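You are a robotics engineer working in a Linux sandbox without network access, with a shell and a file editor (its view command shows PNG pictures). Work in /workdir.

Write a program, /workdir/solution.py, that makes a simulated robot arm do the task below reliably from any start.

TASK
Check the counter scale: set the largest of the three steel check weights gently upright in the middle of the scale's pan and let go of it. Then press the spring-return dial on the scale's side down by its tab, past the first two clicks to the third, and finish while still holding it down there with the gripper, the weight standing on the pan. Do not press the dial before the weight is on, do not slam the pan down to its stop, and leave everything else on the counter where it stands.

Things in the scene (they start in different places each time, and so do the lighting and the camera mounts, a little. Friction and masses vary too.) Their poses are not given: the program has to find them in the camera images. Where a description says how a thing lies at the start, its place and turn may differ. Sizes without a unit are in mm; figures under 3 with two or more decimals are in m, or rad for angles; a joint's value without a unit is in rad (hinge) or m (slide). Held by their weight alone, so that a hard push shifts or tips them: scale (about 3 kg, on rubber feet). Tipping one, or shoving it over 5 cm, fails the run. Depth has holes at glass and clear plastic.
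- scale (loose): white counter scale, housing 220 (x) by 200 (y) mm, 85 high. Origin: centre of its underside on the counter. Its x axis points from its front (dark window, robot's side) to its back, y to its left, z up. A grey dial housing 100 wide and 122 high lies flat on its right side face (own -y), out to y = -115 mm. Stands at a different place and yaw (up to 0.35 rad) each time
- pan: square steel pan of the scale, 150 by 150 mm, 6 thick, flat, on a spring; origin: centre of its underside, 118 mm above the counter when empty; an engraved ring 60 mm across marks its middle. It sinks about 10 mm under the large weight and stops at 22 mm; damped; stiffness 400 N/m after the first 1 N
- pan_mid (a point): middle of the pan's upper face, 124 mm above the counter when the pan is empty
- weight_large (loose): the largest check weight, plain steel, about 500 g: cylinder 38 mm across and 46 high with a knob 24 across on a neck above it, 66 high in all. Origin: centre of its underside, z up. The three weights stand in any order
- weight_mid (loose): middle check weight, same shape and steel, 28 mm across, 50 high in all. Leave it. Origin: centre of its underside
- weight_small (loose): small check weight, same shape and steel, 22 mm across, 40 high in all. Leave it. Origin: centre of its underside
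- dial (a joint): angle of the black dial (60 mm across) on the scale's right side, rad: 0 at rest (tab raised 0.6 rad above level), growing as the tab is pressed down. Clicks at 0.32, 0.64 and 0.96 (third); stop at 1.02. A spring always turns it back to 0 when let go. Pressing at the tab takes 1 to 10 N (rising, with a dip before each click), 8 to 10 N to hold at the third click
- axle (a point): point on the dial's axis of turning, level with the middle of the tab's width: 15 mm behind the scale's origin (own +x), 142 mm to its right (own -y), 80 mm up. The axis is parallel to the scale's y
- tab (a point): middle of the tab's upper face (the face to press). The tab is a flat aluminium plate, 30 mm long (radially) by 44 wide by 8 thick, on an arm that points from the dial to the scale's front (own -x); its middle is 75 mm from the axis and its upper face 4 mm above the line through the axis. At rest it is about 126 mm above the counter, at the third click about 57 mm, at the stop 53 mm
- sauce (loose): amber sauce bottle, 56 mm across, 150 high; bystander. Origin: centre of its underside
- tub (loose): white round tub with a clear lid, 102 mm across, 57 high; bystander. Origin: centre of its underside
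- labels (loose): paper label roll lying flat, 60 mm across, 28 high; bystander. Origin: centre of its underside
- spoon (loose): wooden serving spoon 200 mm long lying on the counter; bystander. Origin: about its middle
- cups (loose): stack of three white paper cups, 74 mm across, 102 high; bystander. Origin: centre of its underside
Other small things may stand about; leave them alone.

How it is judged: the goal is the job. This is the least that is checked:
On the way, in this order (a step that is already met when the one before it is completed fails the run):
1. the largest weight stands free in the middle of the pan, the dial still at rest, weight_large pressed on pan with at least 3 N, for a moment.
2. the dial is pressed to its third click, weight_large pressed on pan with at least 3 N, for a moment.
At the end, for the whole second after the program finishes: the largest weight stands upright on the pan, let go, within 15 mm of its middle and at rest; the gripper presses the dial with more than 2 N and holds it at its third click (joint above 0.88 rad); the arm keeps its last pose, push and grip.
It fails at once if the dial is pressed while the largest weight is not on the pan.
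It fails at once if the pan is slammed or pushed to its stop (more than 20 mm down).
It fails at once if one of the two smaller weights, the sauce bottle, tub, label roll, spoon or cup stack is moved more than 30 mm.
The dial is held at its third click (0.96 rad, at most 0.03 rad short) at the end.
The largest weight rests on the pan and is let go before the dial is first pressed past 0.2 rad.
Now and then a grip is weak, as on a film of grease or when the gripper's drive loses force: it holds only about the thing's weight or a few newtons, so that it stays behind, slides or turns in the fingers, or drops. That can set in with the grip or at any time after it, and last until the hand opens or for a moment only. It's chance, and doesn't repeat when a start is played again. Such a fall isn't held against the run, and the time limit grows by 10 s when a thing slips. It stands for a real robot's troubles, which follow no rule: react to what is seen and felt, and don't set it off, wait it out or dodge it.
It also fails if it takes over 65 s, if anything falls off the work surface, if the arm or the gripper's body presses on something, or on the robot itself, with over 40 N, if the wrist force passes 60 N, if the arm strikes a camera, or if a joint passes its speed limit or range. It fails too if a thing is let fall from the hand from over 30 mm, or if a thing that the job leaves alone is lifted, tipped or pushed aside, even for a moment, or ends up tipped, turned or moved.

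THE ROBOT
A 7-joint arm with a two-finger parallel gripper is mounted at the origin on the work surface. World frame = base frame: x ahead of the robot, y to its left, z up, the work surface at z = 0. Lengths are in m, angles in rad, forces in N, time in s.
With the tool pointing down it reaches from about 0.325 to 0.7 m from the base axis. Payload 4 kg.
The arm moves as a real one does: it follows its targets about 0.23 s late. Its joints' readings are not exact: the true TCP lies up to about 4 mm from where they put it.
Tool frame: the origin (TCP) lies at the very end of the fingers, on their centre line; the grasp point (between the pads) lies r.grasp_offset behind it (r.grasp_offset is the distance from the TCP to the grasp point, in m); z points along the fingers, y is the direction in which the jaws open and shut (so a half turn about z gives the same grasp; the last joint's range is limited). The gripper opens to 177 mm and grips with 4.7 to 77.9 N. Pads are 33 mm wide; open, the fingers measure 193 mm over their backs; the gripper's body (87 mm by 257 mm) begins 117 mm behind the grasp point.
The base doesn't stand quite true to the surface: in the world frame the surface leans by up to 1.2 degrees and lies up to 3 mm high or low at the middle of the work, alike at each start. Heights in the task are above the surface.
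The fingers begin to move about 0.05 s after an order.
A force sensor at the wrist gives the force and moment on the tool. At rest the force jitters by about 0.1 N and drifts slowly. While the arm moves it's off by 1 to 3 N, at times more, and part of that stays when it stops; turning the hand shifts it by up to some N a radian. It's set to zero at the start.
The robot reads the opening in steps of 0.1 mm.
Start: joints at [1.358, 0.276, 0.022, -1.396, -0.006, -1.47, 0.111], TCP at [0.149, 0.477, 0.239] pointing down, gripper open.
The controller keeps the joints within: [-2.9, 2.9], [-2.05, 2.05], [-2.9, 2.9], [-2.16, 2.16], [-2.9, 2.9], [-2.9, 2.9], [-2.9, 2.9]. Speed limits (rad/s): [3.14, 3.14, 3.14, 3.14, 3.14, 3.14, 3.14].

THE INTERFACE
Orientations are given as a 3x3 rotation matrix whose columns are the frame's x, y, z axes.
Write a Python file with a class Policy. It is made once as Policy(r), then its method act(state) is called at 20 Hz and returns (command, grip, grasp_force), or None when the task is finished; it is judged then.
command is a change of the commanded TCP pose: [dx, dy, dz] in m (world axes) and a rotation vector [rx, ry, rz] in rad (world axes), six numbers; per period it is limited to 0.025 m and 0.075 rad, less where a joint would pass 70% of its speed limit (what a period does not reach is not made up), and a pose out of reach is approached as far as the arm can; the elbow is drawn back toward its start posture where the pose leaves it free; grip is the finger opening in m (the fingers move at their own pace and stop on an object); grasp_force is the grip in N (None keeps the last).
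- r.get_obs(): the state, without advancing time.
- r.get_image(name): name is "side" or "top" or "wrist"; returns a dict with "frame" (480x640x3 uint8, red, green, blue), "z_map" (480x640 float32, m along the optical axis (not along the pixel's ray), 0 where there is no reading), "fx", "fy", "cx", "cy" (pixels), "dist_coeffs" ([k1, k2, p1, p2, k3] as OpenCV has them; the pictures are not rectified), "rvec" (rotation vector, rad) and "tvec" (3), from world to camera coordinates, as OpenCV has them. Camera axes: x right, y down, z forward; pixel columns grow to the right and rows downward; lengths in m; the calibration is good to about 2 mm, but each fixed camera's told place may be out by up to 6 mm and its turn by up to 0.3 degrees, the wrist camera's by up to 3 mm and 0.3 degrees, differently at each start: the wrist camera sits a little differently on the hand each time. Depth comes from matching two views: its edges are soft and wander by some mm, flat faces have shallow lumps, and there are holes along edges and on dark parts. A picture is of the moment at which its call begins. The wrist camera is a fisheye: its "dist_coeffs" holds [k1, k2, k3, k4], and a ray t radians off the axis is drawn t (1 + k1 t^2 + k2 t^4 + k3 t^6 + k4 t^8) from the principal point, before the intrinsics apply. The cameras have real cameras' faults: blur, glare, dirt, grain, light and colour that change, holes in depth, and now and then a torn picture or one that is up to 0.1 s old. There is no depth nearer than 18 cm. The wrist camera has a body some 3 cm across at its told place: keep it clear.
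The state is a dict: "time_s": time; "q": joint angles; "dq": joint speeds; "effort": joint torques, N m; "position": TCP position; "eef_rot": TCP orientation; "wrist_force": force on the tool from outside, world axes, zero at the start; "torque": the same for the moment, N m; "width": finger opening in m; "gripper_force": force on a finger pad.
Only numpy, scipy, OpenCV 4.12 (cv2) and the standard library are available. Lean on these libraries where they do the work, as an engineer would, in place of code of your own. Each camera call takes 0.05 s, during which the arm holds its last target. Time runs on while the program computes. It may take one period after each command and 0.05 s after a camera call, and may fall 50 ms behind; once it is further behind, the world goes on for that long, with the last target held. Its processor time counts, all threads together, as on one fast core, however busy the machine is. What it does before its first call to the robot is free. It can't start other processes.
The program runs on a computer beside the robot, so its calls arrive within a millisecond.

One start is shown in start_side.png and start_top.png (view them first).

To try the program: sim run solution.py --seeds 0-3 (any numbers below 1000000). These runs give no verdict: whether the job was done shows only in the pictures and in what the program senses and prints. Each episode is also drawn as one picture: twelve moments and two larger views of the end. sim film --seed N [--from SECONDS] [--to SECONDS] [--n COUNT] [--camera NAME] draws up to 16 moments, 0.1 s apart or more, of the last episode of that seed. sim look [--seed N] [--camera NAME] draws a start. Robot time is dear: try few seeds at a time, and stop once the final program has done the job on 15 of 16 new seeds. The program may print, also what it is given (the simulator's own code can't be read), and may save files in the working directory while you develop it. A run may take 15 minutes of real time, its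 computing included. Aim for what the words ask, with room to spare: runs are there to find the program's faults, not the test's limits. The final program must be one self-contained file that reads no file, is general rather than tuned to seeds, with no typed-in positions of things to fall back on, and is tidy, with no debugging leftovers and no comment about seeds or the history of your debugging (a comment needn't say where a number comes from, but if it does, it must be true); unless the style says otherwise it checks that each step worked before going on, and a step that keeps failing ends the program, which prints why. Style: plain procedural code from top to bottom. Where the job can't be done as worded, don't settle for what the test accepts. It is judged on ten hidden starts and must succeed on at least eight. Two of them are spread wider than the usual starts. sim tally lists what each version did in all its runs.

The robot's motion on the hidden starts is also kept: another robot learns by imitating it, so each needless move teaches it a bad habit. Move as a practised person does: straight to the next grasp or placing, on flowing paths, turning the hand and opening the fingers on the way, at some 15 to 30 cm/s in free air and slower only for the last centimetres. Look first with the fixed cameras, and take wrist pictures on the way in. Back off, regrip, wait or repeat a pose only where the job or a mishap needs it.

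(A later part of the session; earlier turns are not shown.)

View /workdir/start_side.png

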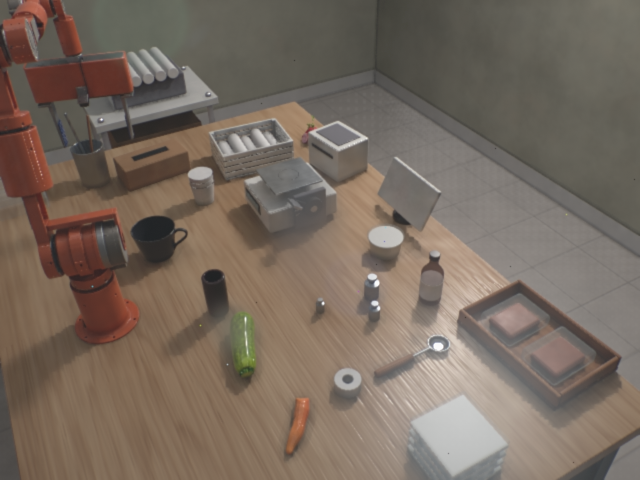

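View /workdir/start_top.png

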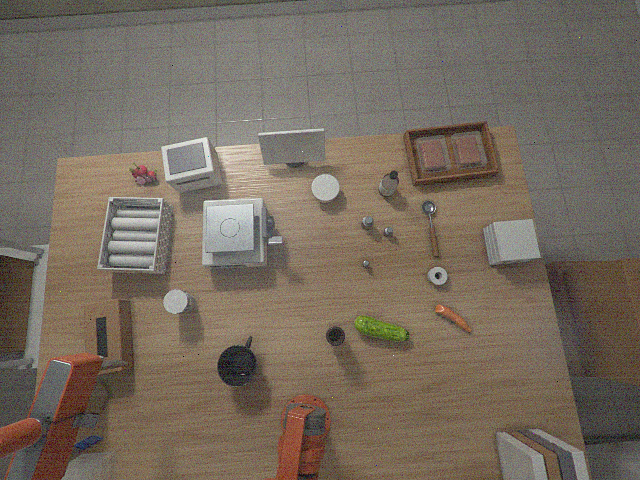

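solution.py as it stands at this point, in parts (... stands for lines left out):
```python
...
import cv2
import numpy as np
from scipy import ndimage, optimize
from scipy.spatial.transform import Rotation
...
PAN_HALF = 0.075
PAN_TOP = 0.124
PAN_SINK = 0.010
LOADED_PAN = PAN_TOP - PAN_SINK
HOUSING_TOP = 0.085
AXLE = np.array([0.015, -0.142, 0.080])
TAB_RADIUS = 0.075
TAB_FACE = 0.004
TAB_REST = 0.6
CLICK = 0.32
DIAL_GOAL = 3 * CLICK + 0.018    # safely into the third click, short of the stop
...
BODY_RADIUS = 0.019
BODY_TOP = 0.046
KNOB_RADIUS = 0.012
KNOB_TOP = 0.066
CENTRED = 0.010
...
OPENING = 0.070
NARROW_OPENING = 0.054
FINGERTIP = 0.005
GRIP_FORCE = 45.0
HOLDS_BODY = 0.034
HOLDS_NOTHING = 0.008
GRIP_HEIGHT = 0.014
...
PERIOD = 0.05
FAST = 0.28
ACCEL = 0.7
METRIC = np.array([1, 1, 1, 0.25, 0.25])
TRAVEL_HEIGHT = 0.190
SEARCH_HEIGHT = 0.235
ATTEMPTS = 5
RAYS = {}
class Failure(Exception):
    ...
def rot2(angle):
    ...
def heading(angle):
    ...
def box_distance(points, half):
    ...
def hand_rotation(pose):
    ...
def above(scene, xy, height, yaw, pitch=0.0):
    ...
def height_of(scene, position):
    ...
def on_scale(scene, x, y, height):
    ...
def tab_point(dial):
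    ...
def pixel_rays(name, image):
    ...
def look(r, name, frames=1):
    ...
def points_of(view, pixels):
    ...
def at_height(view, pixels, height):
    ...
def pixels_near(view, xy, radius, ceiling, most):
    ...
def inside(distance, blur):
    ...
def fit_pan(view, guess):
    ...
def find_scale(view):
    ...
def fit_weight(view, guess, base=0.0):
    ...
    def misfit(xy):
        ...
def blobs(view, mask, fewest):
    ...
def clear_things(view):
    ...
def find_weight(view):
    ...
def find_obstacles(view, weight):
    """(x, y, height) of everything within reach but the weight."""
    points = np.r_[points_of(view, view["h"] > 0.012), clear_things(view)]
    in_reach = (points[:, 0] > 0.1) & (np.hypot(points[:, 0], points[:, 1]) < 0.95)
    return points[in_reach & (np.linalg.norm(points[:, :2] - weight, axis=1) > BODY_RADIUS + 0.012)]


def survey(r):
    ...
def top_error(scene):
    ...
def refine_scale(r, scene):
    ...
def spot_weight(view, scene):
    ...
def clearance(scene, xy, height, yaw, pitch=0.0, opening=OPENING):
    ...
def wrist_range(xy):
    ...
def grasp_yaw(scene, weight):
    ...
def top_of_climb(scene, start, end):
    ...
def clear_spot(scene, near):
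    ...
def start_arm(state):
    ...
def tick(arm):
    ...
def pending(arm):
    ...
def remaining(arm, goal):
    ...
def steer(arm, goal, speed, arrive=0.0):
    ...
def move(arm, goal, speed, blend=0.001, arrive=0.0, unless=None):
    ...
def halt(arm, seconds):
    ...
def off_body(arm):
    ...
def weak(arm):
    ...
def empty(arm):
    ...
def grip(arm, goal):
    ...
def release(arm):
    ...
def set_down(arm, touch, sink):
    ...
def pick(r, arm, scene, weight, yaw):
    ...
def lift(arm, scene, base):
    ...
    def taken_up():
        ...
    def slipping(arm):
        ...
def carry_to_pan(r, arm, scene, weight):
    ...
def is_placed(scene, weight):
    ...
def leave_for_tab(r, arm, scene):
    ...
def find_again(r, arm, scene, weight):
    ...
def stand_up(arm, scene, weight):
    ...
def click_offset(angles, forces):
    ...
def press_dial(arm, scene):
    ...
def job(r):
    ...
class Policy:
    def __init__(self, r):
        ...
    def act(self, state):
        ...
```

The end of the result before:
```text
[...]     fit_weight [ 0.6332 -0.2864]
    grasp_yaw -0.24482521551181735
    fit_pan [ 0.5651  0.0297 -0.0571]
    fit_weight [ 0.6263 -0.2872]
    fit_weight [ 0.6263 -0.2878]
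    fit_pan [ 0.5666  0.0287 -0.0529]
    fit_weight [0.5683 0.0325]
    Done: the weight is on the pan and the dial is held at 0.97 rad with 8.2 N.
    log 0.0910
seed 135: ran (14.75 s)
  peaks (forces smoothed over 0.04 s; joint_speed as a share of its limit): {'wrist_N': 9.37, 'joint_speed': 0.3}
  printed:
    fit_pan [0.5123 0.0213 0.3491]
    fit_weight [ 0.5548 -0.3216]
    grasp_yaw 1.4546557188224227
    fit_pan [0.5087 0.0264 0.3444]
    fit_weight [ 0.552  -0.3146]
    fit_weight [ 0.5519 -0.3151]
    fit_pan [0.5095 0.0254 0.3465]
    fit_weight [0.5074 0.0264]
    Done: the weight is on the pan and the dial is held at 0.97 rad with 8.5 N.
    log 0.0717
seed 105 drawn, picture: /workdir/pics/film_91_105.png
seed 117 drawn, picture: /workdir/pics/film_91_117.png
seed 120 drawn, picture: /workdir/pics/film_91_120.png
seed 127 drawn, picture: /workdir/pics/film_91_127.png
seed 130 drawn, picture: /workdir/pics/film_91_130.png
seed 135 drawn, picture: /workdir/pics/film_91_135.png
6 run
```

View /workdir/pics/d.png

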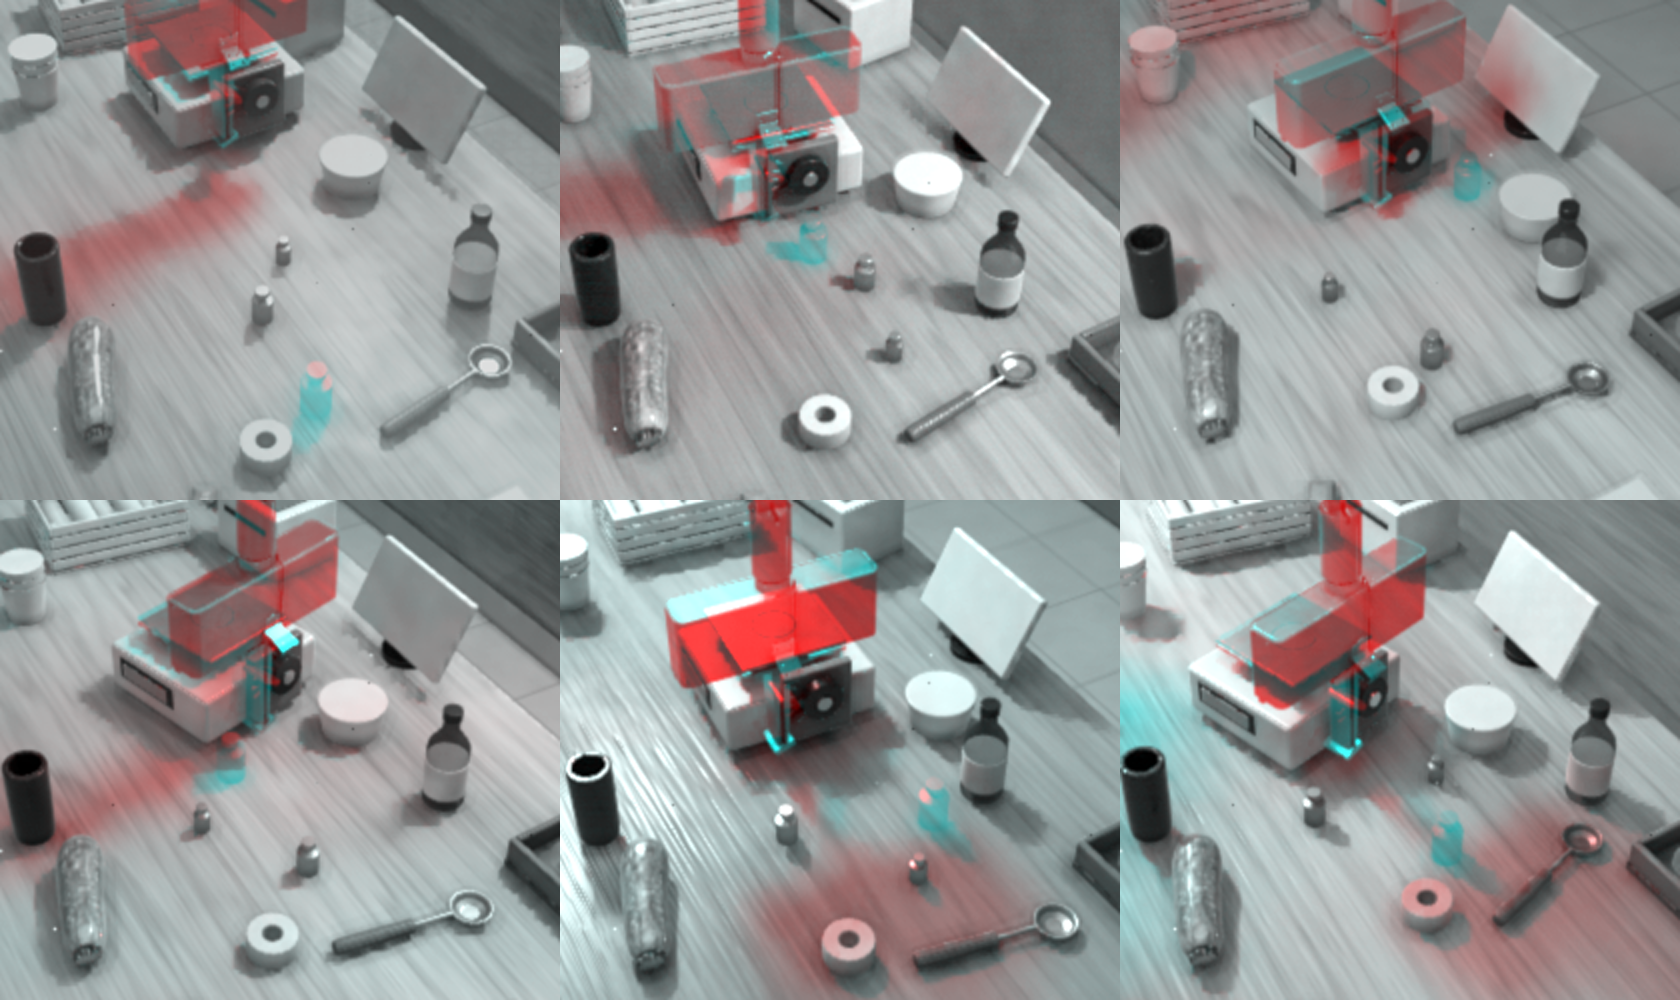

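```bash
cd /workdir; cat > t8.py <<'E'
import pickle,sys
from solution import *
np.set_printoptions(precision=3,suppress=True,linewidth=200)
for t in sys.argv[1:]:
    d=pickle.load(open(f'data/run{t}.pkl','rb'));sc=d['scene'];ob=sc['obstacles'].copy()
    dd=np.linalg.norm(ob[:,:2]-sc['weight'],axis=1);k=np.argsort(dd)[:6]
    ob[:,:2]+=top_error(sc);ob=ob[(ob[:,2]<.19)&(ob[:,0]>.2)]
    A=[];B=[]
    for st,c in d['log']:
        p=st['position'].copy();p[2]=height_of(sc,p);q=(p[:2]-sc['scale'][:2])@rot2(sc['scale'][2])
        if np.hypot(*q)<.02 and p[2]<.18: break
        o=ob[abs(ob[:,:2]-p[:2]).max(1)<.2]-p;l=o@st['eef_rot']
        g=np.r_[box_distance(l-[0,0,-.065],[.017,st['width']/2+.013,.065]),box_distance(l-[0,0,-.18],[.044,.129,.052]),1,1,1]
        A.append((np.sort(g)[2],st['time_s'],p[2]))
        if st['gripper_force']>30 and p[2]>.03: B.append((np.sort(np.r_[np.maximum(np.hypot(o[:,0],o[:,1])-.019,-o[:,2]-.016),1,1,1])[2],st['time_s'],p[2]))
    print(t,'hand',np.array(min(A)),'weight',np.array(min(B)),'nearest',dd[k],sc['obstacles'][k,2])
E
python3 t8.py $(awk '/ log /{print $2}' out.txt) 0.0826 0.0964 0.1242
```

```text
0.0759 hand [0.022 5.4   0.019] weight [0.036 9.35  0.182] nearest [0.033 0.033 0.067 0.067 0.068 0.069] [0.016 0.012 0.013 0.015 0.018 0.017]
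0.0453 hand [0.015 4.8   0.018] weight [0.014 5.4   0.033] nearest [0.031 0.032 0.033 0.036 0.036 0.039] [0.023 0.021 0.028 0.029 0.037 0.037]
0.0358 hand [0.01  5.7   0.023] weight [0.012 5.75  0.031] nearest [0.032 0.034 0.035 0.036 0.036 0.037] [0.015 0.014 0.017 0.026 0.022 0.017]
0.0563 hand [0.02  5.    0.017] weight [0.037 7.8   0.182] nearest [0.056 0.06  0.06  0.06  0.06  0.06 ] [0.015 0.059 0.041 0.037 0.024 0.029]
0.0910 hand [0.014 5.45  0.025] weight [0.019 6.3   0.042] nearest [0.031 0.031 0.031 0.032 0.032 0.032] [0.013 0.015 0.022 0.019 0.013 0.014]
0.0717 hand [0.03  4.9   0.044] weight [0.035 8.05  0.182] nearest [0.034 0.068 0.068 0.068 0.068 0.069] [0.014 0.018 0.013 0.012 0.016 0.012]
0.0826 hand [0.022 5.95  0.033] weight [0.03  5.95  0.033] nearest [0.046 0.047 0.05  0.05  0.051 0.052] [0.013 0.019 0.026 0.014 0.031 0.021]
0.0964 hand [0.041 5.117 0.024] weight [0.032 8.367 0.181] nearest [0.1   0.1   0.1   0.1   0.102 0.102] [0.02  0.014 0.013 0.015 0.027 0.025]
0.1242 hand [0.027 4.75  0.044] weight [0.036 8.55  0.181] nearest [0.067 0.067 0.068 0.068 0.068 0.069] [0.021 0.02  0.018 0.017 0.016 0.014]
```

```bash
cd /workdir; sed -i 's/axis=1) > BODY_RADIUS + 0.012)\]/axis=1) > BODY_RADIUS + 0.016)]/' solution.py; grep -n "0.016)" solution.py; sed -n '1,55p;/^# -* planning/,$p' solution.py; awk 'length>115' solution.py
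```

```text
262:    return points[in_reach & (np.linalg.norm(points[:, :2] - weight, axis=1) > BODY_RADIUS + 0.016)]
"""Set the largest check weight on the scale's pan, then hold the dial at its third click.

The top camera gives the layout, the wrist camera refines it on the way in, and the wrist force
tells when the weight is down and where the dial's clicks are. The steps are generators that
yield one command per period; job() at the bottom runs them in order.

A hand pose is [x, y, z, yaw, pitch]: yaw is the heading of the tool's x axis (the camera's
side) and pitch a lean about the jaw axis. "Height" always means height above the counter.
"""
import cv2
import numpy as np
from scipy import ndimage, optimize
from scipy.spatial.transform import Rotation

# The scale, in its own frame; the pan is centred on its origin.
PAN_HALF = 0.075
PAN_TOP = 0.124
PAN_SINK = 0.010
LOADED_PAN = PAN_TOP - PAN_SINK
HOUSING_TOP = 0.085
AXLE = np.array([0.015, -0.142, 0.080])
TAB_RADIUS = 0.075
TAB_FACE = 0.004
TAB_REST = 0.6
CLICK = 0.32
DIAL_GOAL = 3 * CLICK + 0.018    # safely into the third click, short of the stop

# The large weight.
BODY_RADIUS = 0.019
BODY_TOP = 0.046
KNOB_RADIUS = 0.012
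KNOB_TOP = 0.066
CENTRED = 0.010

# The hand.
OPENING = 0.070
NARROW_OPENING = 0.054
FINGERTIP = 0.005
GRIP_FORCE = 45.0
HOLDS_BODY = 0.034
HOLDS_NOTHING = 0.008
GRIP_HEIGHT = 0.014

# Motion. METRIC turns angles into lengths, so that one speed covers both.
PERIOD = 0.05
FAST = 0.28
ACCEL = 0.7
METRIC = np.array([1, 1, 1, 0.25, 0.25])
TRAVEL_HEIGHT = 0.190
SEARCH_HEIGHT = 0.235
ATTEMPTS = 5

RAYS = {}


# ---------------------------------------------------------------- planning

def clearance(scene, xy, height, yaw, pitch=0.0, opening=OPENING):
    """The gap between the open hand and the nearest obstacle, ignoring two stray points."""
    boxes = [([0, 0, -0.065], [0.017, opening / 2 + 0.013, 0.065]),    # fingers: centre, half size
             ([0, 0, -0.180], [0.044, 0.129, 0.052]),                  # body
             ([0.079, 0.016, -0.226], [0.020, 0.020, 0.020])]          # camera
    offsets = scene["obstacles"] - [*(xy - top_error(scene)), height]
    offsets = offsets[(abs(offsets[:, :2]).max(axis=1) < 0.2 + 0.1 * abs(pitch)) & (offsets[:, 2] > -0.006)]
    local = offsets @ hand_rotation([0, 0, 0, yaw, pitch]).as_matrix()
    gaps = np.min([box_distance(local - centre, half) for centre, half in boxes], axis=0)
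    return np.partition(np.r_[gaps, 1, 1, 1], 2)[2]


def wrist_range(xy):
    """The hand yaws, more than a half turn of them, that keep the last joint well within its limits."""
    return np.arctan2(xy[1], xy[0]) + np.array([-0.9, 2.4])


def grasp_yaw(scene, weight):
    """The yaw with room for the hand that is nearest to the one needed at the scale."""
    preferred = scene["scale"][2] + np.pi / 2
    yaws = np.arange(*wrist_range(weight["xy"]), 0.12)
    room = [min(clearance(scene, weight["xy"], weight["base"] + GRIP_HEIGHT, yaw), 0.022) for yaw in yaws]
    return yaws[np.argmax(room - 0.003 * abs(yaws - preferred))]


def top_of_climb(scene, start, end):
    """The pose on the straight way from start to end by which the hand must be at travel height."""
    tall = scene["obstacles"][scene["obstacles"][:, 2] > 0.062, :2] + top_error(scene) - start[:2]
    way = end[:2] - start[:2]
    length = max(np.linalg.norm(way), 1e-6)
    along, across = (tall @ rot2(np.arctan2(way[1], way[0]))).T
    first = np.min(along[(abs(across) < 0.065) & (along > -0.03)], initial=length)
    pose = start + (end - start) * max(first - 0.08, 0) / length
    return above(scene, pose[:2], TRAVEL_HEIGHT, pose[3])


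def clear_spot(scene, near):
    """A place and yaw with room to lean the hand both ways, across the arm's plane."""
    options = []
    for radius in (0.42, 0.47, 0.52, 0.57):
        for azimuth in np.arange(-0.8, 0.5, 0.1):
            xy, yaw = radius * heading(azimuth), azimuth + np.pi / 2
            room = min(clearance(scene, xy, 0.012, yaw, pitch) for pitch in (-np.pi / 4, 0, np.pi / 4))
            options.append((min(room, 0.03) - 0.02 * np.linalg.norm(xy - near), room, list(xy), yaw))
    _, room, xy, yaw = max(options)
    if room < 0.008:
        raise Failure("no room to stand the fallen weight up")
    return np.array(xy), yaw


# ---------------------------------------------------------------- moving

def start_arm(state):
    """The arm's record: its target pose and recent ones, whether it is free of contact, the
    history of the upward wrist force, and that force with the hand empty."""
    yaw = Rotation.from_matrix(state["eef_rot"]).as_euler("ZYX")[0]
    pose = np.r_[state["position"], yaw, 0.0]
    return {"state": state, "pose": pose, "velocity": np.zeros(5), "trail": np.tile(pose, (8, 1)),
            "grip": OPENING, "free": True, "fz": [state["wrist_force"][2]], "unloaded": 0.0}


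def tick(arm):
    """Send one period's command and take in the new state."""
    step = arm["velocity"] * PERIOD
    turn = (hand_rotation(arm["pose"] + step) * hand_rotation(arm["pose"]).inv()).as_rotvec()
    arm["pose"] = arm["pose"] + step
    arm["trail"] = np.vstack([arm["trail"][1:], arm["pose"]])
    arm["state"] = yield np.r_[step[:3], turn], arm["grip"], GRIP_FORCE
    arm["fz"].append(arm["state"]["wrist_force"][2])
    # Commands are relative, so the target is only known by dead reckoning. In slow, free motion
    # the TCP lies at the mean of the recent targets, and any difference corrects the reckoning.
    if arm["free"]:
        travel = np.ptp(arm["trail"], axis=0) * METRIC
        sideways = np.delete(travel, 2).max()
        slow = np.array([sideways, sideways, travel.max()]) < 0.02
        correction = 0.15 * slow * (arm["state"]["position"] + pending(arm) - arm["pose"][:3])
        arm["pose"][:3] += correction
        arm["trail"][:, :3] += correction


def pending(arm):
    """The part of the commanded motion that the lagging arm has yet to make."""
    return arm["pose"][:3] - arm["trail"][:7, :3].mean(axis=0)


def remaining(arm, goal):
    return np.linalg.norm((goal - arm["pose"]) * METRIC)


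def steer(arm, goal, speed, arrive=0.0):
    """One period toward a goal, with limited acceleration, braking to the speed `arrive`."""
    distance = max(remaining(arm, goal), 1e-9)
    speed = min(speed, np.sqrt(arrive ** 2 + 1.2 * ACCEL * distance), max(arrive, 0.6 * distance / PERIOD))
    change = (goal - arm["pose"]) * speed / distance - arm["velocity"]
    arm["velocity"] += change * min(1, ACCEL * PERIOD / max(np.linalg.norm(change * METRIC), 1e-9))
    yield from tick(arm)


def move(arm, goal, speed, blend=0.001, arrive=0.0, unless=None):
    """Head for a goal until within `blend` of it, so that the next move rounds the corner.

    Returns False if cut short by the test `unless`.
    """
    deadline = arm["state"]["time_s"] + 3 + 2 * remaining(arm, goal) / speed
    while remaining(arm, goal) > blend:
        if unless and unless(arm):
            return False
        if arm["state"]["time_s"] > deadline:
            raise Failure("the arm cannot reach %s" % goal[:3].round(3))
        yield from steer(arm, goal, speed, arrive)
    return True


def halt(arm, seconds):
    """Brake, and stay there until the time is up."""
    for _ in range(round(seconds / PERIOD)):
        yield from steer(arm, arm["pose"], 0.0)


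def off_body(arm):
    return arm["state"]["width"] < HOLDS_BODY


def weak(arm):
    return off_body(arm) or arm["state"]["gripper_force"] < 0.85 * GRIP_FORCE


def empty(arm):
    return arm["state"]["width"] < HOLDS_NOTHING


# ---------------------------------------------------------------- handling the weight

def grip(arm, goal):
    """Settle at a pose and close on the weight's body; True if it is firmly held, else open again."""
    yield from move(arm, goal, 0.12, 0.003)
    for _ in range(20):
        if np.linalg.norm(arm["state"]["position"] - goal[:3]) < 0.007:
            break
        yield from steer(arm, goal, 0.05)
    # The arm is stiff: it must have stopped sinking by the time the pads bite.
    arm["free"] = False
    goal = arm["pose"].copy()
    goal[2] = arm["state"]["position"][2] - 0.003
    arm["grip"] = 0.0
    arm["unloaded"] = np.median(arm["fz"][-4:])
    for _ in range(12):
        yield from steer(arm, goal, 0.05)
        if arm["state"]["gripper_force"] > 0.9 * GRIP_FORCE or off_body(arm):
            break
    held = not weak(arm) and arm["state"]["width"] < 2 * BODY_RADIUS + 0.004
    if not held:
        yield from release(arm)
    return held


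def release(arm):
    arm["grip"] = OPENING
    for _ in range(30):
        yield from halt(arm, PERIOD)
        if arm["state"]["width"] > 2 * BODY_RADIUS + 0.008:
            arm["free"] = True
            return
    raise Failure("the gripper does not open")


def set_down(arm, touch, sink):
    """Lower the weight until the surface bears it, and let go.

    It should touch at the pose `touch`, or earlier if it has slid in the fingers; the surface
    then gives way by `sink`. On a hard surface a slow pace limits the force.
    """
    speed = 0.05 if sink else 0.015
    carried = np.median(arm["fz"][-12:])
    planned = touch[2] - sink
    goal = np.r_[touch[:2], planned, touch[3:]]
    touching = False
    for _ in range(200):
        arm["free"] = not touching
        yield from steer(arm, goal, speed)
        z = arm["state"]["position"][2]
        borne = np.mean(arm["fz"][-2:]) - carried
        if borne > 1.8 and not touching:
            touching = True
            goal[2] = max(z - 0.7 * sink, planned - 0.005)
        arrived = z < goal[2] + 0.002
        if empty(arm) or (arrived and borne > 3.2) or z < planned - 0.005:
            break
        if arrived:
            touching = False
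            goal[2] = max(min(planned, goal[2] - 0.001), planned - 0.008)
    else:
        raise Failure("the weight does not come to rest on the surface")
    yield from release(arm)


def pick(r, arm, scene, weight, yaw):
    """Come down over the upright weight, correcting from wrist pictures, and grip it."""
    base = weight["base"]
    over = above(scene, weight["xy"], max(TRAVEL_HEIGHT, base + 0.11), yaw)
    if np.linalg.norm(((over - arm["pose"]) * METRIC)[[0, 1, 3, 4]]) > 0.04:
        yield from move(arm, over, FAST, 0.05, 0.1)
    for height in (0.103, 0.073):
        yield from move(arm, above(scene, weight["xy"], base + height, yaw), 0.15, 0.012, 0.1)
        view = look(r, "wrist")
        xy = fit_weight(view, weight["xy"], base)
        if xy is not None:
            weight["xy"], scene["plane"] = xy, view["plane"]
    yield from move(arm, above(scene, weight["xy"], base + 0.055, yaw), 0.15, 0.012, 0.1)
    return (yield from grip(arm, above(scene, weight["xy"], base + GRIP_HEIGHT, yaw)))


def lift(arm, scene, base):
    """Raise the gripped weight clear of its neighbours; if it slips, leave it where it was (False)."""
    gripped = np.r_[arm["state"]["position"], arm["pose"][3:]]
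    sink = PAN_SINK if base else 0.0
    since = len(arm["fz"])

    def taken_up():
        return arm["unloaded"] - min(arm["fz"][since - 1:]) > 4.1

    def slipping(arm):
        return weak(arm) or (arm["state"]["position"][2] > gripped[2] + 0.008 + 2 * sink and not taken_up())

    goal = above(scene, gripped[:2], base + 0.105, gripped[3])
    if (yield from move(arm, goal, 0.22, 0.025, 0.2, unless=slipping)):
        arm["free"] = True
        return True
    if taken_up() or arm["state"]["position"][2] > gripped[2] + 0.025:
        yield from halt(arm, 0.3)
        lowest_safe = above(scene, gripped[:2], base + KNOB_TOP + 0.005, gripped[3])
        if arm["pose"][2] > lowest_safe[2]:
            yield from move(arm, lowest_safe, 0.12, 0.003, unless=empty)
        yield from set_down(arm, gripped + [0, 0, sink, 0, 0], sink)
    else:
        yield from release(arm)
    return False


def carry_to_pan(r, arm, scene, weight):
    """Carry the gripped weight to the middle of the pan and set it down; False if it slipped away."""
    reach = height_of(scene, arm["state"]["position"]) - weight["base"]
    if not (yield from lift(arm, scene, weight["base"])):
        return False
    corner = top_of_climb(scene, arm["pose"], on_scale(scene, 0, 0, TRAVEL_HEIGHT))
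    yield from move(arm, corner, 0.25, 0.025, 0.2, unless=off_body)
    for distance in (0.11, 0.08, 0.05):
        held = yield from move(arm, on_scale(scene, 0, 0, TRAVEL_HEIGHT), 0.25, distance, unless=off_body)
        if not held or refine_scale(r, scene) < 0.004:
            break
    yield from move(arm, on_scale(scene, 0, 0, TRAVEL_HEIGHT - 0.005), 0.25, 0.015, unless=off_body)
    if off_body(arm):
        # If it still hangs in the fingers by its knob, go on high enough for its whole length.
        high = PAN_TOP + KNOB_TOP + 0.025
        yield from move(arm, above(scene, arm["pose"][:2], high, arm["pose"][3]), 0.15, 0.015, unless=empty)
        yield from move(arm, on_scale(scene, 0, 0, high), 0.15, 0.005, unless=empty)
    if empty(arm):
        return False
    yield from set_down(arm, on_scale(scene, 0, 0, PAN_TOP + reach), PAN_SINK)
    weight["xy"], weight["base"] = scene["scale"][:2], LOADED_PAN
    return True


def is_placed(scene, weight):
    return (weight["base"] == LOADED_PAN and weight["knob"] is None
            and np.linalg.norm(weight["xy"] - scene["scale"][:2]) < CENTRED)


def leave_for_tab(r, arm, scene):
    """Slide the open fingers off the weight toward the tab; True if the weight is seen well placed."""
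    released_at = arm["state"]["position"]
    just_released = height_of(scene, released_at) < LOADED_PAN + KNOB_TOP
    if just_released:
        yield from move(arm, on_scale(scene, 0, -0.055, 0.175), 0.2, 0.015, 0.15)
    over_tab = on_scale(scene, *tab_point(0)[:2], 0.165)
    yield from move(arm, over_tab, 0.2, 0.06, 0.1)
    arm["grip"] = 0.0
    yield from move(arm, over_tab, 0.2, 0.012, 0.06)
    for _ in range(3):
        xy = fit_weight(look(r, "wrist"), scene["scale"][:2], LOADED_PAN)
        if xy is not None:
            break
        yield from halt(arm, 0.1)
    if xy is None or not is_placed(scene, {"xy": xy, "base": LOADED_PAN, "knob": None}):
        return False
    if just_released:
        # The weight stands where the jaws centred it, which shows the camera's error along them.
        jaws = heading(scene["scale"][2])
        error = np.clip((xy - released_at[:2]) @ jaws, -0.005, 0.005)
        scene["scale"] = scene["scale"] - [*(error * jaws), 0]
    return True


def find_again(r, arm, scene, weight):
    """After a mishap: see where the weight has come to rest, and how it lies."""
    arm["grip"], arm["free"] = OPENING, True
    yield from halt(arm, 0.2)
    yaw, here = arm["pose"][3], arm["pose"][:2].copy()
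    if np.linalg.norm(here - weight["xy"]) < 0.03:
        if height_of(scene, arm["pose"]) < weight["base"] + 0.11:
            yield from move(arm, above(scene, here, weight["base"] + 0.11, yaw), 0.2, 0.005)
        yield from halt(arm, 0.3)
        xy = fit_weight(look(r, "wrist"), weight["xy"], weight["base"])
        if xy is not None:
            return {"xy": xy, "base": weight["base"], "knob": None}

    yield from move(arm, above(scene, here, SEARCH_HEIGHT, yaw), 0.2, 0.02)
    vantage, last = here, None
    for _ in range(8):
        yield from move(arm, above(scene, vantage, SEARCH_HEIGHT, yaw), FAST)
        yield from halt(arm, 0.3)
        seen = spot_weight(look(r, "wrist"), scene)
        if seen and last and np.linalg.norm(seen["xy"] - last["xy"]) < 0.004:
            return seen
        last = seen
        seen = seen or spot_weight(look(r, "side"), scene) or spot_weight(look(r, "top"), scene)
        # The wrist camera has a free view a little ahead of the fingers.
        wanted = (seen["xy"] if seen else scene["weight"]) - 0.04 * heading(yaw)
        if np.linalg.norm(wanted - vantage) > 0.03:
            vantage = wanted * np.clip(np.hypot(*wanted), 0.36, 0.68) / np.hypot(*wanted)
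            yaw = np.clip(yaw, *wrist_range(vantage))
    raise Failure("the weight slipped, and it cannot be found at rest within reach")


def stand_up(arm, scene, weight):
    """Lay the fallen weight in a clear place, grip it with the hand leaning and lean the other way."""
    xy, base = weight["xy"], weight["base"]
    lowest = wrist_range(xy)[0]
    yaw = lowest + (weight["knob"] - lowest) % np.pi
    knob_side = np.sign(np.cos(yaw - weight["knob"]))
    shifts = np.arange(-0.020, 0.021, 0.004)
    room = np.array([clearance(scene, xy + shift * heading(yaw), base + 0.012, yaw, opening=NARROW_OPENING)
                     for shift in shifts])
    if room.max() < -0.004:
        raise Failure("the fallen weight lies too close to something else to be gripped")
    shift = shifts[np.argmax(np.minimum(room, 0.008) - 0.1 * abs(shifts))]
    spot, spot_yaw = clear_spot(scene, xy)
    take, put = xy + shift * heading(yaw), spot + shift * heading(spot_yaw)

    arm["grip"] = NARROW_OPENING
    yield from move(arm, above(scene, take, TRAVEL_HEIGHT, yaw), FAST, 0.01)
    if not (yield from grip(arm, above(scene, take, base + 0.008, yaw))):
        return
    reach = height_of(scene, arm["state"]["position"]) - base
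    for goal, blend in ((above(scene, take, TRAVEL_HEIGHT, yaw), 0.04),
                        (above(scene, put, TRAVEL_HEIGHT, spot_yaw), 0.03),
                        (above(scene, put, reach + 0.008, spot_yaw), 0.002)):
        if not (yield from move(arm, goal, 0.22, blend, unless=empty)):
            return
        arm["free"] = True
    yield from set_down(arm, above(scene, put, reach, spot_yaw), 0.0)
    weight["xy"], weight["base"] = spot, 0.0

    lean = knob_side * np.pi / 4
    yield from move(arm, above(scene, spot, BODY_RADIUS + 0.004, spot_yaw, lean), 0.2, 0.005)
    if not (yield from grip(arm, above(scene, spot, BODY_RADIUS, spot_yaw, lean))):
        return
    for goal, blend in ((above(scene, spot, 0.045, spot_yaw, lean), 0.008),
                        (above(scene, spot, 0.045, spot_yaw, -lean), 0.005),
                        (above(scene, spot, BODY_TOP / 2 + 0.008, spot_yaw, -lean), 0.002)):
        if not (yield from move(arm, goal, 0.2, blend, unless=empty)):
            return
    yield from set_down(arm, above(scene, spot, BODY_TOP / 2, spot_yaw, -lean), 0.0)


# ---------------------------------------------------------------- the dial

def click_offset(angles, forces):
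    """How far the dial is ahead of the angle reckoned from the hand's height.

    The force is a ramp with a ripple that dips before each click and rises through it, so the
    ripple's phase tells the true angle. Returns None until a full ripple has been felt.
    """
    angles, forces = np.array(angles), np.array(forces)
    recent = angles > max(0.12, angles[-1] - 1.4 * CLICK)
    if recent.sum() < 10 or np.ptp(angles[recent]) < CLICK:
        return None
    a = angles[recent]
    phase = 2 * np.pi * a / CLICK
    terms = np.c_[np.ones(len(a)), a, np.sin(phase), np.cos(phase)]
    _, _, sine, cosine = np.linalg.lstsq(terms, forces[recent], rcond=None)[0]
    return np.arctan2(cosine, sine) * CLICK / (2 * np.pi) if np.hypot(sine, cosine) > 0.5 else None


def press_dial(arm, scene):
    """Push the tab down along its arc, feeling the clicks, and stop at the third."""
    yield from move(arm, on_scale(scene, *tab_point(-0.02)), 0.07, 0.003, 0.04)
    arm["free"] = False
    unloaded = np.median(arm["fz"][-8:])
    arc = np.linspace(1.2, -0.2, 141)
    heights = [tab_point(dial)[2] for dial in arc]
    angles, forces = [], []
    ordered, offset, limit = 0.0, None, np.inf
    for _ in range(160):
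        height = height_of(scene, arm["state"]["position"])
        reckoned, coming = np.interp([height, height + pending(arm)[2]], heights, arc)
        force = arm["fz"][-1] - unloaded
        if force > 15 and reckoned < 0.8:
            arm["velocity"] = np.zeros(5)
            yield from move(arm, arm["pose"] + [0, 0, 0.04, 0, 0], 0.15)
            raise Failure("the tab is blocked before the third click")
        if force > 15:
            limit = min(limit, reckoned - 0.04)    # on the stop, which lies just past the click
        elif not angles or angles[-1] + 0.003 < reckoned < 3 * CLICK - (offset or 0.0):
            angles.append(reckoned)
            forces.append(force)
            felt = click_offset(angles, forces)
            offset = offset if felt is None else felt
        goal = min(DIAL_GOAL - (offset or 0.0), limit)
        if abs(goal - coming) < 0.006 and abs(goal - reckoned) < 0.008 and force < 15:
            break
        ordered += np.clip(0.25 * (goal - coming), -0.025, 0.025)
        arm["velocity"] = (on_scale(scene, *tab_point(ordered)) - arm["pose"]) / PERIOD
        yield from tick(arm)
    else:
        raise Failure("the dial does not settle at its third click")
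    if offset is None or force < 4:
        raise Failure("the dial was not felt at its third click (pressing with %.1f N)" % force)
    print("Done: the weight is on the pan and the dial is held at %.2f rad with %.1f N." % (reckoned + offset, force))


# ---------------------------------------------------------------- the job

def job(r):
    scene = survey(r)
    arm = start_arm(r.get_obs())
    weight = {"xy": scene["weight"], "base": 0.0, "knob": None}

    # Set off for the weight, and measure the scale with the wrist camera in passing.
    yaw = grasp_yaw(scene, weight)
    goal = above(scene, weight["xy"], TRAVEL_HEIGHT, yaw)
    for passed in (0.04, 0.09, 0.14):
        yield from move(arm, goal, FAST, 0.08,
                        unless=lambda a: a["state"]["position"][1] < scene["scale"][1] - passed)
        if np.isfinite(refine_scale(r, scene)):
            break
    weight["xy"] = weight["xy"] + top_error(scene)

    # Get the weight onto the pan; after a slip, find it and try again.
    for _ in range(ATTEMPTS):
        if weight["knob"] is not None:
            yield from stand_up(arm, scene, weight)
        elif is_placed(scene, weight) or ((yield from pick(r, arm, scene, weight, yaw))
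                                          and (yield from carry_to_pan(r, arm, scene, weight))):
            if (yield from leave_for_tab(r, arm, scene)):
                break
        print("The weight is not on the middle of the pan yet: looking for it.")
        weight = yield from find_again(r, arm, scene, weight)
        yaw = grasp_yaw(scene, weight)
    else:
        raise Failure("the weight was not on the middle of the pan after %d attempts" % ATTEMPTS)

    yield from press_dial(arm, scene)


class Policy:
    def __init__(self, r):
        self.steps = job(r)
        self.started = False

    def act(self, state):
        state, self.started = (state if self.started else None), True
        try:
            return self.steps.send(state)
        except StopIteration:
            return None
        except Failure as failure:
            print("Stopped:", failure)
            return None
    print("Done: the weight is on the pan and the dial is held at %.2f rad with %.1f N." % (reckoned + offset, force))
```

```bash
cd /workdir; python3 - <<'E'
s=open('solution.py').read()
def rep(a,b):
    global s
    assert s.count(a)==1,a
    s=s.replace(a,b)
i=s.index('        if weight["knob"] is not None:\n            yield from stand_up');j=s.index('        print("The weight is not')
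s=s[:i]+'''        placed = is_placed(scene, weight)
        if weight["knob"] is not None:
            yield from stand_up(arm, scene, weight)
        elif not placed and (yield from pick(r, arm, scene, weight, yaw)):
            placed = yield from carry_to_pan(r, arm, scene, weight)
        if placed and (yield from leave_for_tab(r, arm, scene)):
            break
'''+s[j:]
rep('''    print("Done: the weight is on the pan and the dial is held at %.2f rad with %.1f N." % (reckoned + offset, force))''','''    print("Done: the weight is on the pan and the dial is held at %.2f rad with %.1f N."
          % (reckoned + offset, force))''')
rep("ATTEMPTS = 5\n","ATTEMPTS = 6\n")
rep("RAYS = {}\n","RAYS = {}    # per camera, filled in from its first picture\n")
rep("CENTRED = 0.010\n","CENTRED = 0.010    # how near the pan's middle it must be seen to stand\n")
rep("FINGERTIP = 0.005\n","FINGERTIP = 0.005    # about half the thickness of the shut fingertips\n")
rep("HOLDS_BODY = 0.034\nHOLDS_NOTHING = 0.008\n","HOLDS_BODY = 0.034    # the least opening with the weight's body between the pads\nHOLDS_NOTHING = 0.008\n")
open('solution.py','w').write(s)
E
sim run solution.py --seeds 2000-2007
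```

```bash
cd /workdir; sim run solution.py --seeds 2008-2015
```

```text
seed 2000: ran (14.55 s)
  peaks (forces smoothed over 0.04 s; joint_speed as a share of its limit): {'wrist_N': 10.28, 'joint_speed': 0.3}
  printed:
    Done: the weight is on the pan and the dial is held at 0.97 rad with 7.1 N.
seed 2001: ran (14.55 s)
  peaks (forces smoothed over 0.04 s; joint_speed as a share of its limit): {'wrist_N': 10.15, 'joint_speed': 0.31}
  printed:
    Done: the weight is on the pan and the dial is held at 0.97 rad with 7.1 N.
seed 2002: ran (14.75 s)
  peaks (forces smoothed over 0.04 s; joint_speed as a share of its limit): {'wrist_N': 10.01, 'joint_speed': 0.38}
  printed:
    Done: the weight is on the pan and the dial is held at 0.97 rad with 7.3 N.
seed 2003: ran (15.85 s)
  peaks (forces smoothed over 0.04 s; joint_speed as a share of its limit): {'wrist_N': 9.2, 'joint_speed': 0.33}
  printed:
    Done: the weight is on the pan and the dial is held at 0.97 rad with 8.6 N.
seed 2004: ran (14.9 s)
  peaks (forces smoothed over 0.04 s; joint_speed as a share of its limit): {'wrist_N': 9.7, 'joint_speed': 0.39}
  printed:
    Done: the weight is on the pan and the dial is held at 0.97 rad with 7.4 N.
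seed 2005: ran (15.3 s)
  peaks (forces smoothed over 0.04 s; joint_speed as a share of its limit): {'wrist_N': 10.4, 'joint_speed': 0.31}
  printed:
    Done: the weight is on the pan and the dial is held at 0.97 rad with 6.4 N.
seed 2006: ran (13.55 s)
  peaks (forces smoothed over 0.04 s; joint_speed as a share of its limit): {'wrist_N': 10.36, 'joint_speed': 0.29}
  printed:
    Done: the weight is on the pan and the dial is held at 0.97 rad with 6.9 N.
seed 2007: ran (14.25 s)
  peaks (forces smoothed over 0.04 s; joint_speed as a share of its limit): {'wrist_N': 9.63, 'joint_speed': 0.37}
  printed:
    Done: the weight is on the pan and the dial is held at 0.97 rad with 8.2 N.
seed 2000 drawn, picture: /workdir/pics/film_99_2000.png
seed 2001 drawn, picture: /workdir/pics/film_99_2001.png
seed 2002 drawn, picture: /workdir/pics/film_99_2002.png
seed 2003 drawn, picture: /workdir/pics/film_99_2003.png
seed 2004 drawn, picture: /workdir/pics/film_99_2004.png
seed 2005 drawn, picture: /workdir/pics/film_99_2005.png
seed 2006 drawn, picture: /workdir/pics/film_99_2006.png
seed 2007 drawn, picture: /workdir/pics/film_99_2007.png
8 run
```

```text
seed 2008: ran (14.25 s)
  peaks (forces smoothed over 0.04 s; joint_speed as a share of its limit): {'wrist_N': 10.69, 'joint_speed': 0.24}
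  printed:
    Done: the weight is on the pan and the dial is held at 0.97 rad with 7.4 N.
seed 2009: ran (15.6 s)
  peaks (forces smoothed over 0.04 s; joint_speed as a share of its limit): {'wrist_N': 9.6, 'joint_speed': 0.31}
  printed:
    Done: the weight is on the pan and the dial is held at 0.97 rad with 7.5 N.
seed 2010: ran (14.8 s)
  peaks (forces smoothed over 0.04 s; joint_speed as a share of its limit): {'wrist_N': 10.17, 'joint_speed': 0.29}
  printed:
    Done: the weight is on the pan and the dial is held at 0.97 rad with 7.8 N.
seed 2011: ran (15.95 s)
  peaks (forces smoothed over 0.04 s; joint_speed as a share of its limit): {'wrist_N': 10.16, 'joint_speed': 0.26}
  printed:
    Done: the weight is on the pan and the dial is held at 0.97 rad with 7.8 N.
seed 2012: ran (16.65 s)
  peaks (forces smoothed over 0.04 s; joint_speed as a share of its limit): {'wrist_N': 10.2, 'joint_speed': 0.3}
  printed:
    Done: the weight is on the pan and the dial is held at 0.97 rad with 7.6 N.
seed 2013: ran (15.5 s)
  peaks (forces smoothed over 0.04 s; joint_speed as a share of its limit): {'wrist_N': 9.66, 'joint_speed': 0.38}
  printed:
    Done: the weight is on the pan and the dial is held at 0.97 rad with 7.9 N.
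seed 2014: ran (15.6 s)
  peaks (forces smoothed over 0.04 s; joint_speed as a share of its limit): {'wrist_N': 9.7, 'joint_speed': 0.32}
  printed:
    Done: the weight is on the pan and the dial is held at 0.97 rad with 9.0 N.
seed 2015: ran (14.05 s)
  peaks (forces smoothed over 0.04 s; joint_speed as a share of its limit): {'wrist_N': 9.82, 'joint_speed': 0.32}
  printed:
    Done: the weight is on the pan and the dial is held at 0.97 rad with 7.4 N.
seed 2008 drawn, picture: /workdir/pics/film_107_2008.png
seed 2009 drawn, picture: /workdir/pics/film_107_2009.png
seed 2010 drawn, picture: /workdir/pics/film_107_2010.png
seed 2011 drawn, picture: /workdir/pics/film_107_2011.png
seed 2012 drawn, picture: /workdir/pics/film_107_2012.png
seed 2013 drawn, picture: /workdir/pics/film_107_2013.png
seed 2014 drawn, picture: /workdir/pics/film_107_2014.png
seed 2015 drawn, picture: /workdir/pics/film_107_2015.png
8 run
```

```bash
cd /workdir; python3 - <<'E'
import cv2,glob,numpy as np
F=sorted(glob.glob('pics/film_*_20[01]?.png'),key=lambda f:f[-8:]);o=[]
for f in F:
    I=cv2.imread(f);a=cv2.cvtColor(I[0:225,0:300],6).astype(float)[60:200,95:235];b=cv2.cvtColor(I[450:675,900:1200],6).astype(float)[60:200,95:235]
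    b*=a.mean()/b.mean();d=cv2.resize(np.uint8(np.clip(np.dstack([b,b,a]),0,255)),(280,280),interpolation=cv2.INTER_CUBIC)
    o.append(np.hstack([I[690:970,220:420],d]))
cv2.imwrite('pics/end.png',np.vstack([np.hstack(o[i:i+4]) for i in range(0,16,4)]))
E
sim tally | tail -25
```

View /workdir/pics/end.png

```text
version 1, cap.py: 8 runs, on seeds 0-7; peak wrist force 0 N, highest fall 0 mm, largest shift of a thing to be left alone 0 mm
version 2, fly.py: 2 runs, on seeds 0-1; peak wrist force 2 N, highest fall 0 mm, largest shift of a thing to be left alone 0 mm
version 3, dev.py: 10 runs, on seeds 0-9; peak wrist force 40 N, highest fall 0 mm, largest shift of a thing to be left alone 0 mm
version 4, dev.py: 25 runs, on seeds 3-4,6-7,10-19; peak wrist force 22 N, highest fall 133 mm, largest shift of a thing to be left alone 1 mm
version 5, lookonly.py: 40 runs, on seeds 100-139; peak wrist force 0 N, highest fall 0 mm, largest shift of a thing to be left alone 0 mm
version 6, dev.py: 6 runs, on seeds 105,117,120,127,130,135; peak wrist force 10 N, highest fall 0 mm, largest shift of a thing to be left alone 0 mm
version 7, solution.py as it stands: 16 runs, on seeds 2000-2015; peak wrist force 11 N, highest fall 0 mm, largest shift of a thing to be left alone 0 mm
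```

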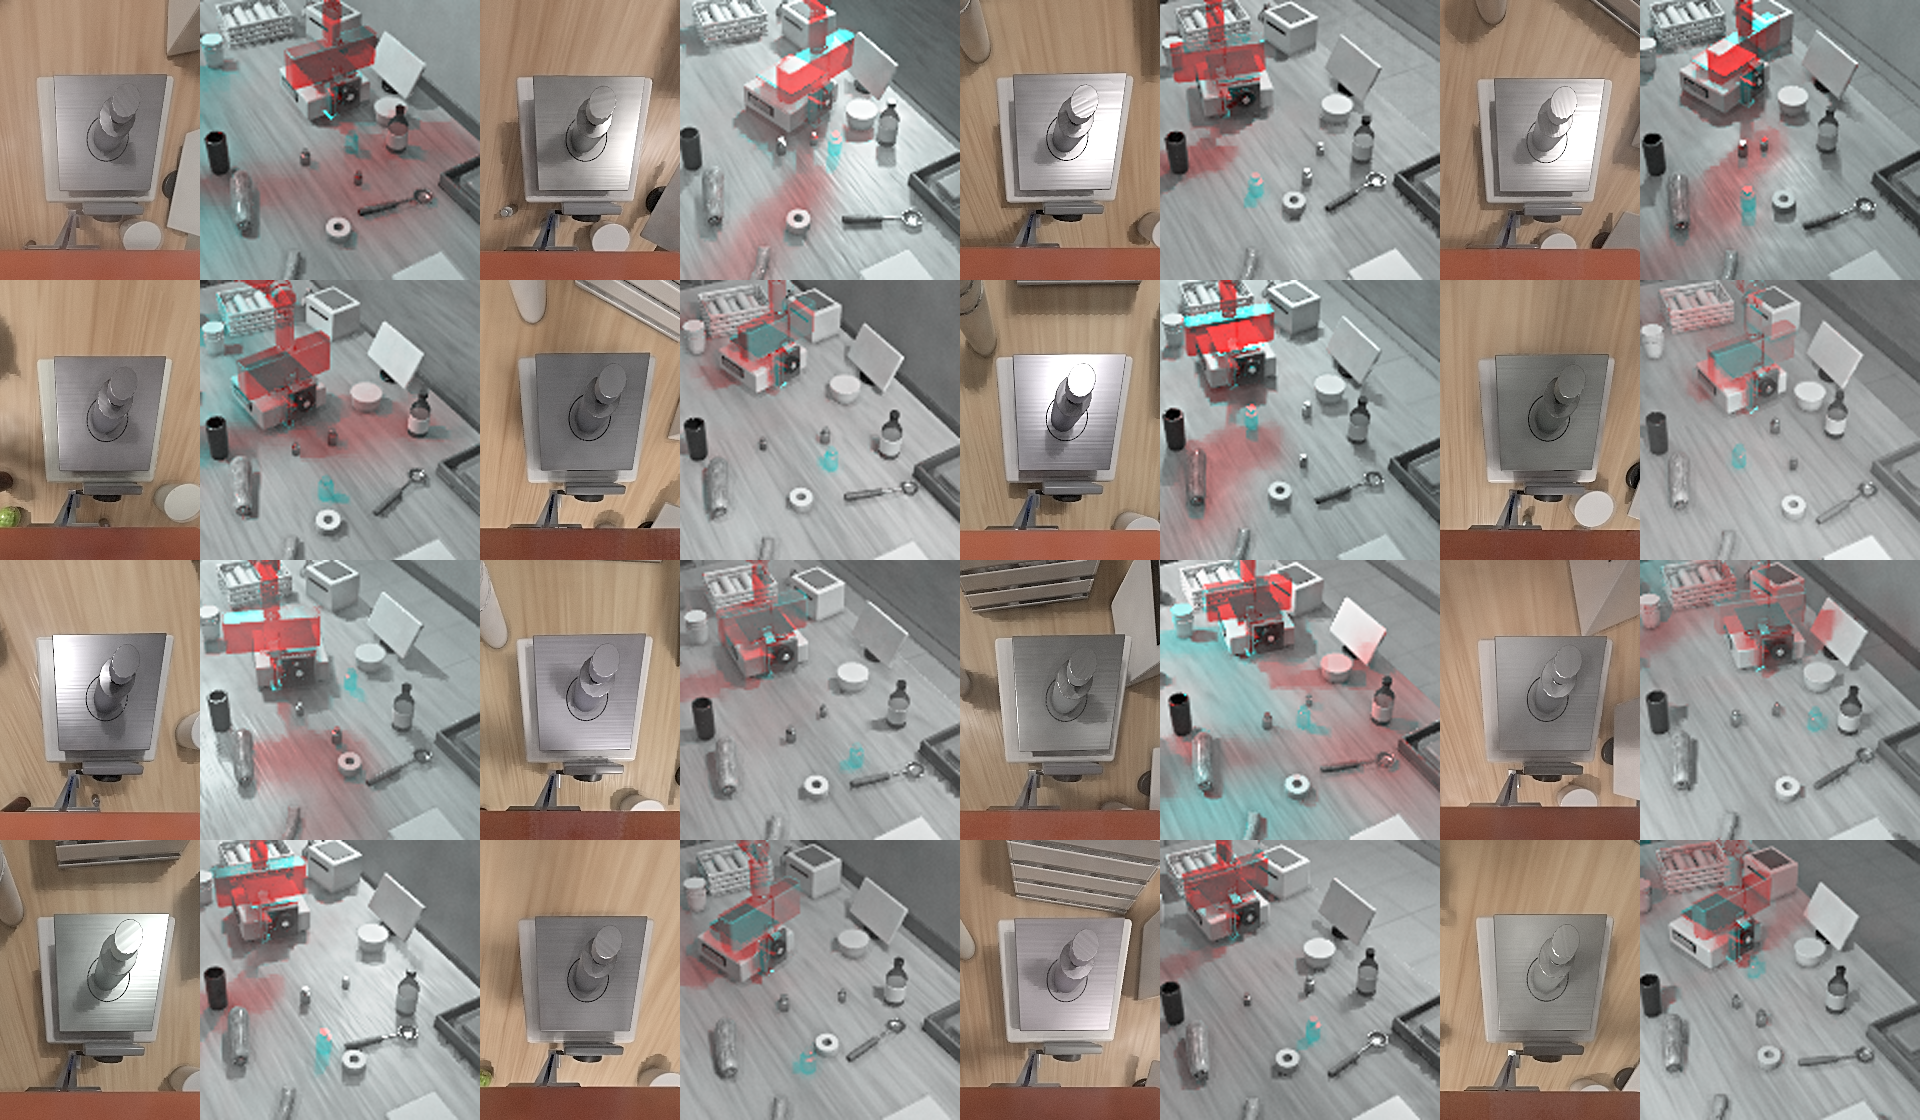

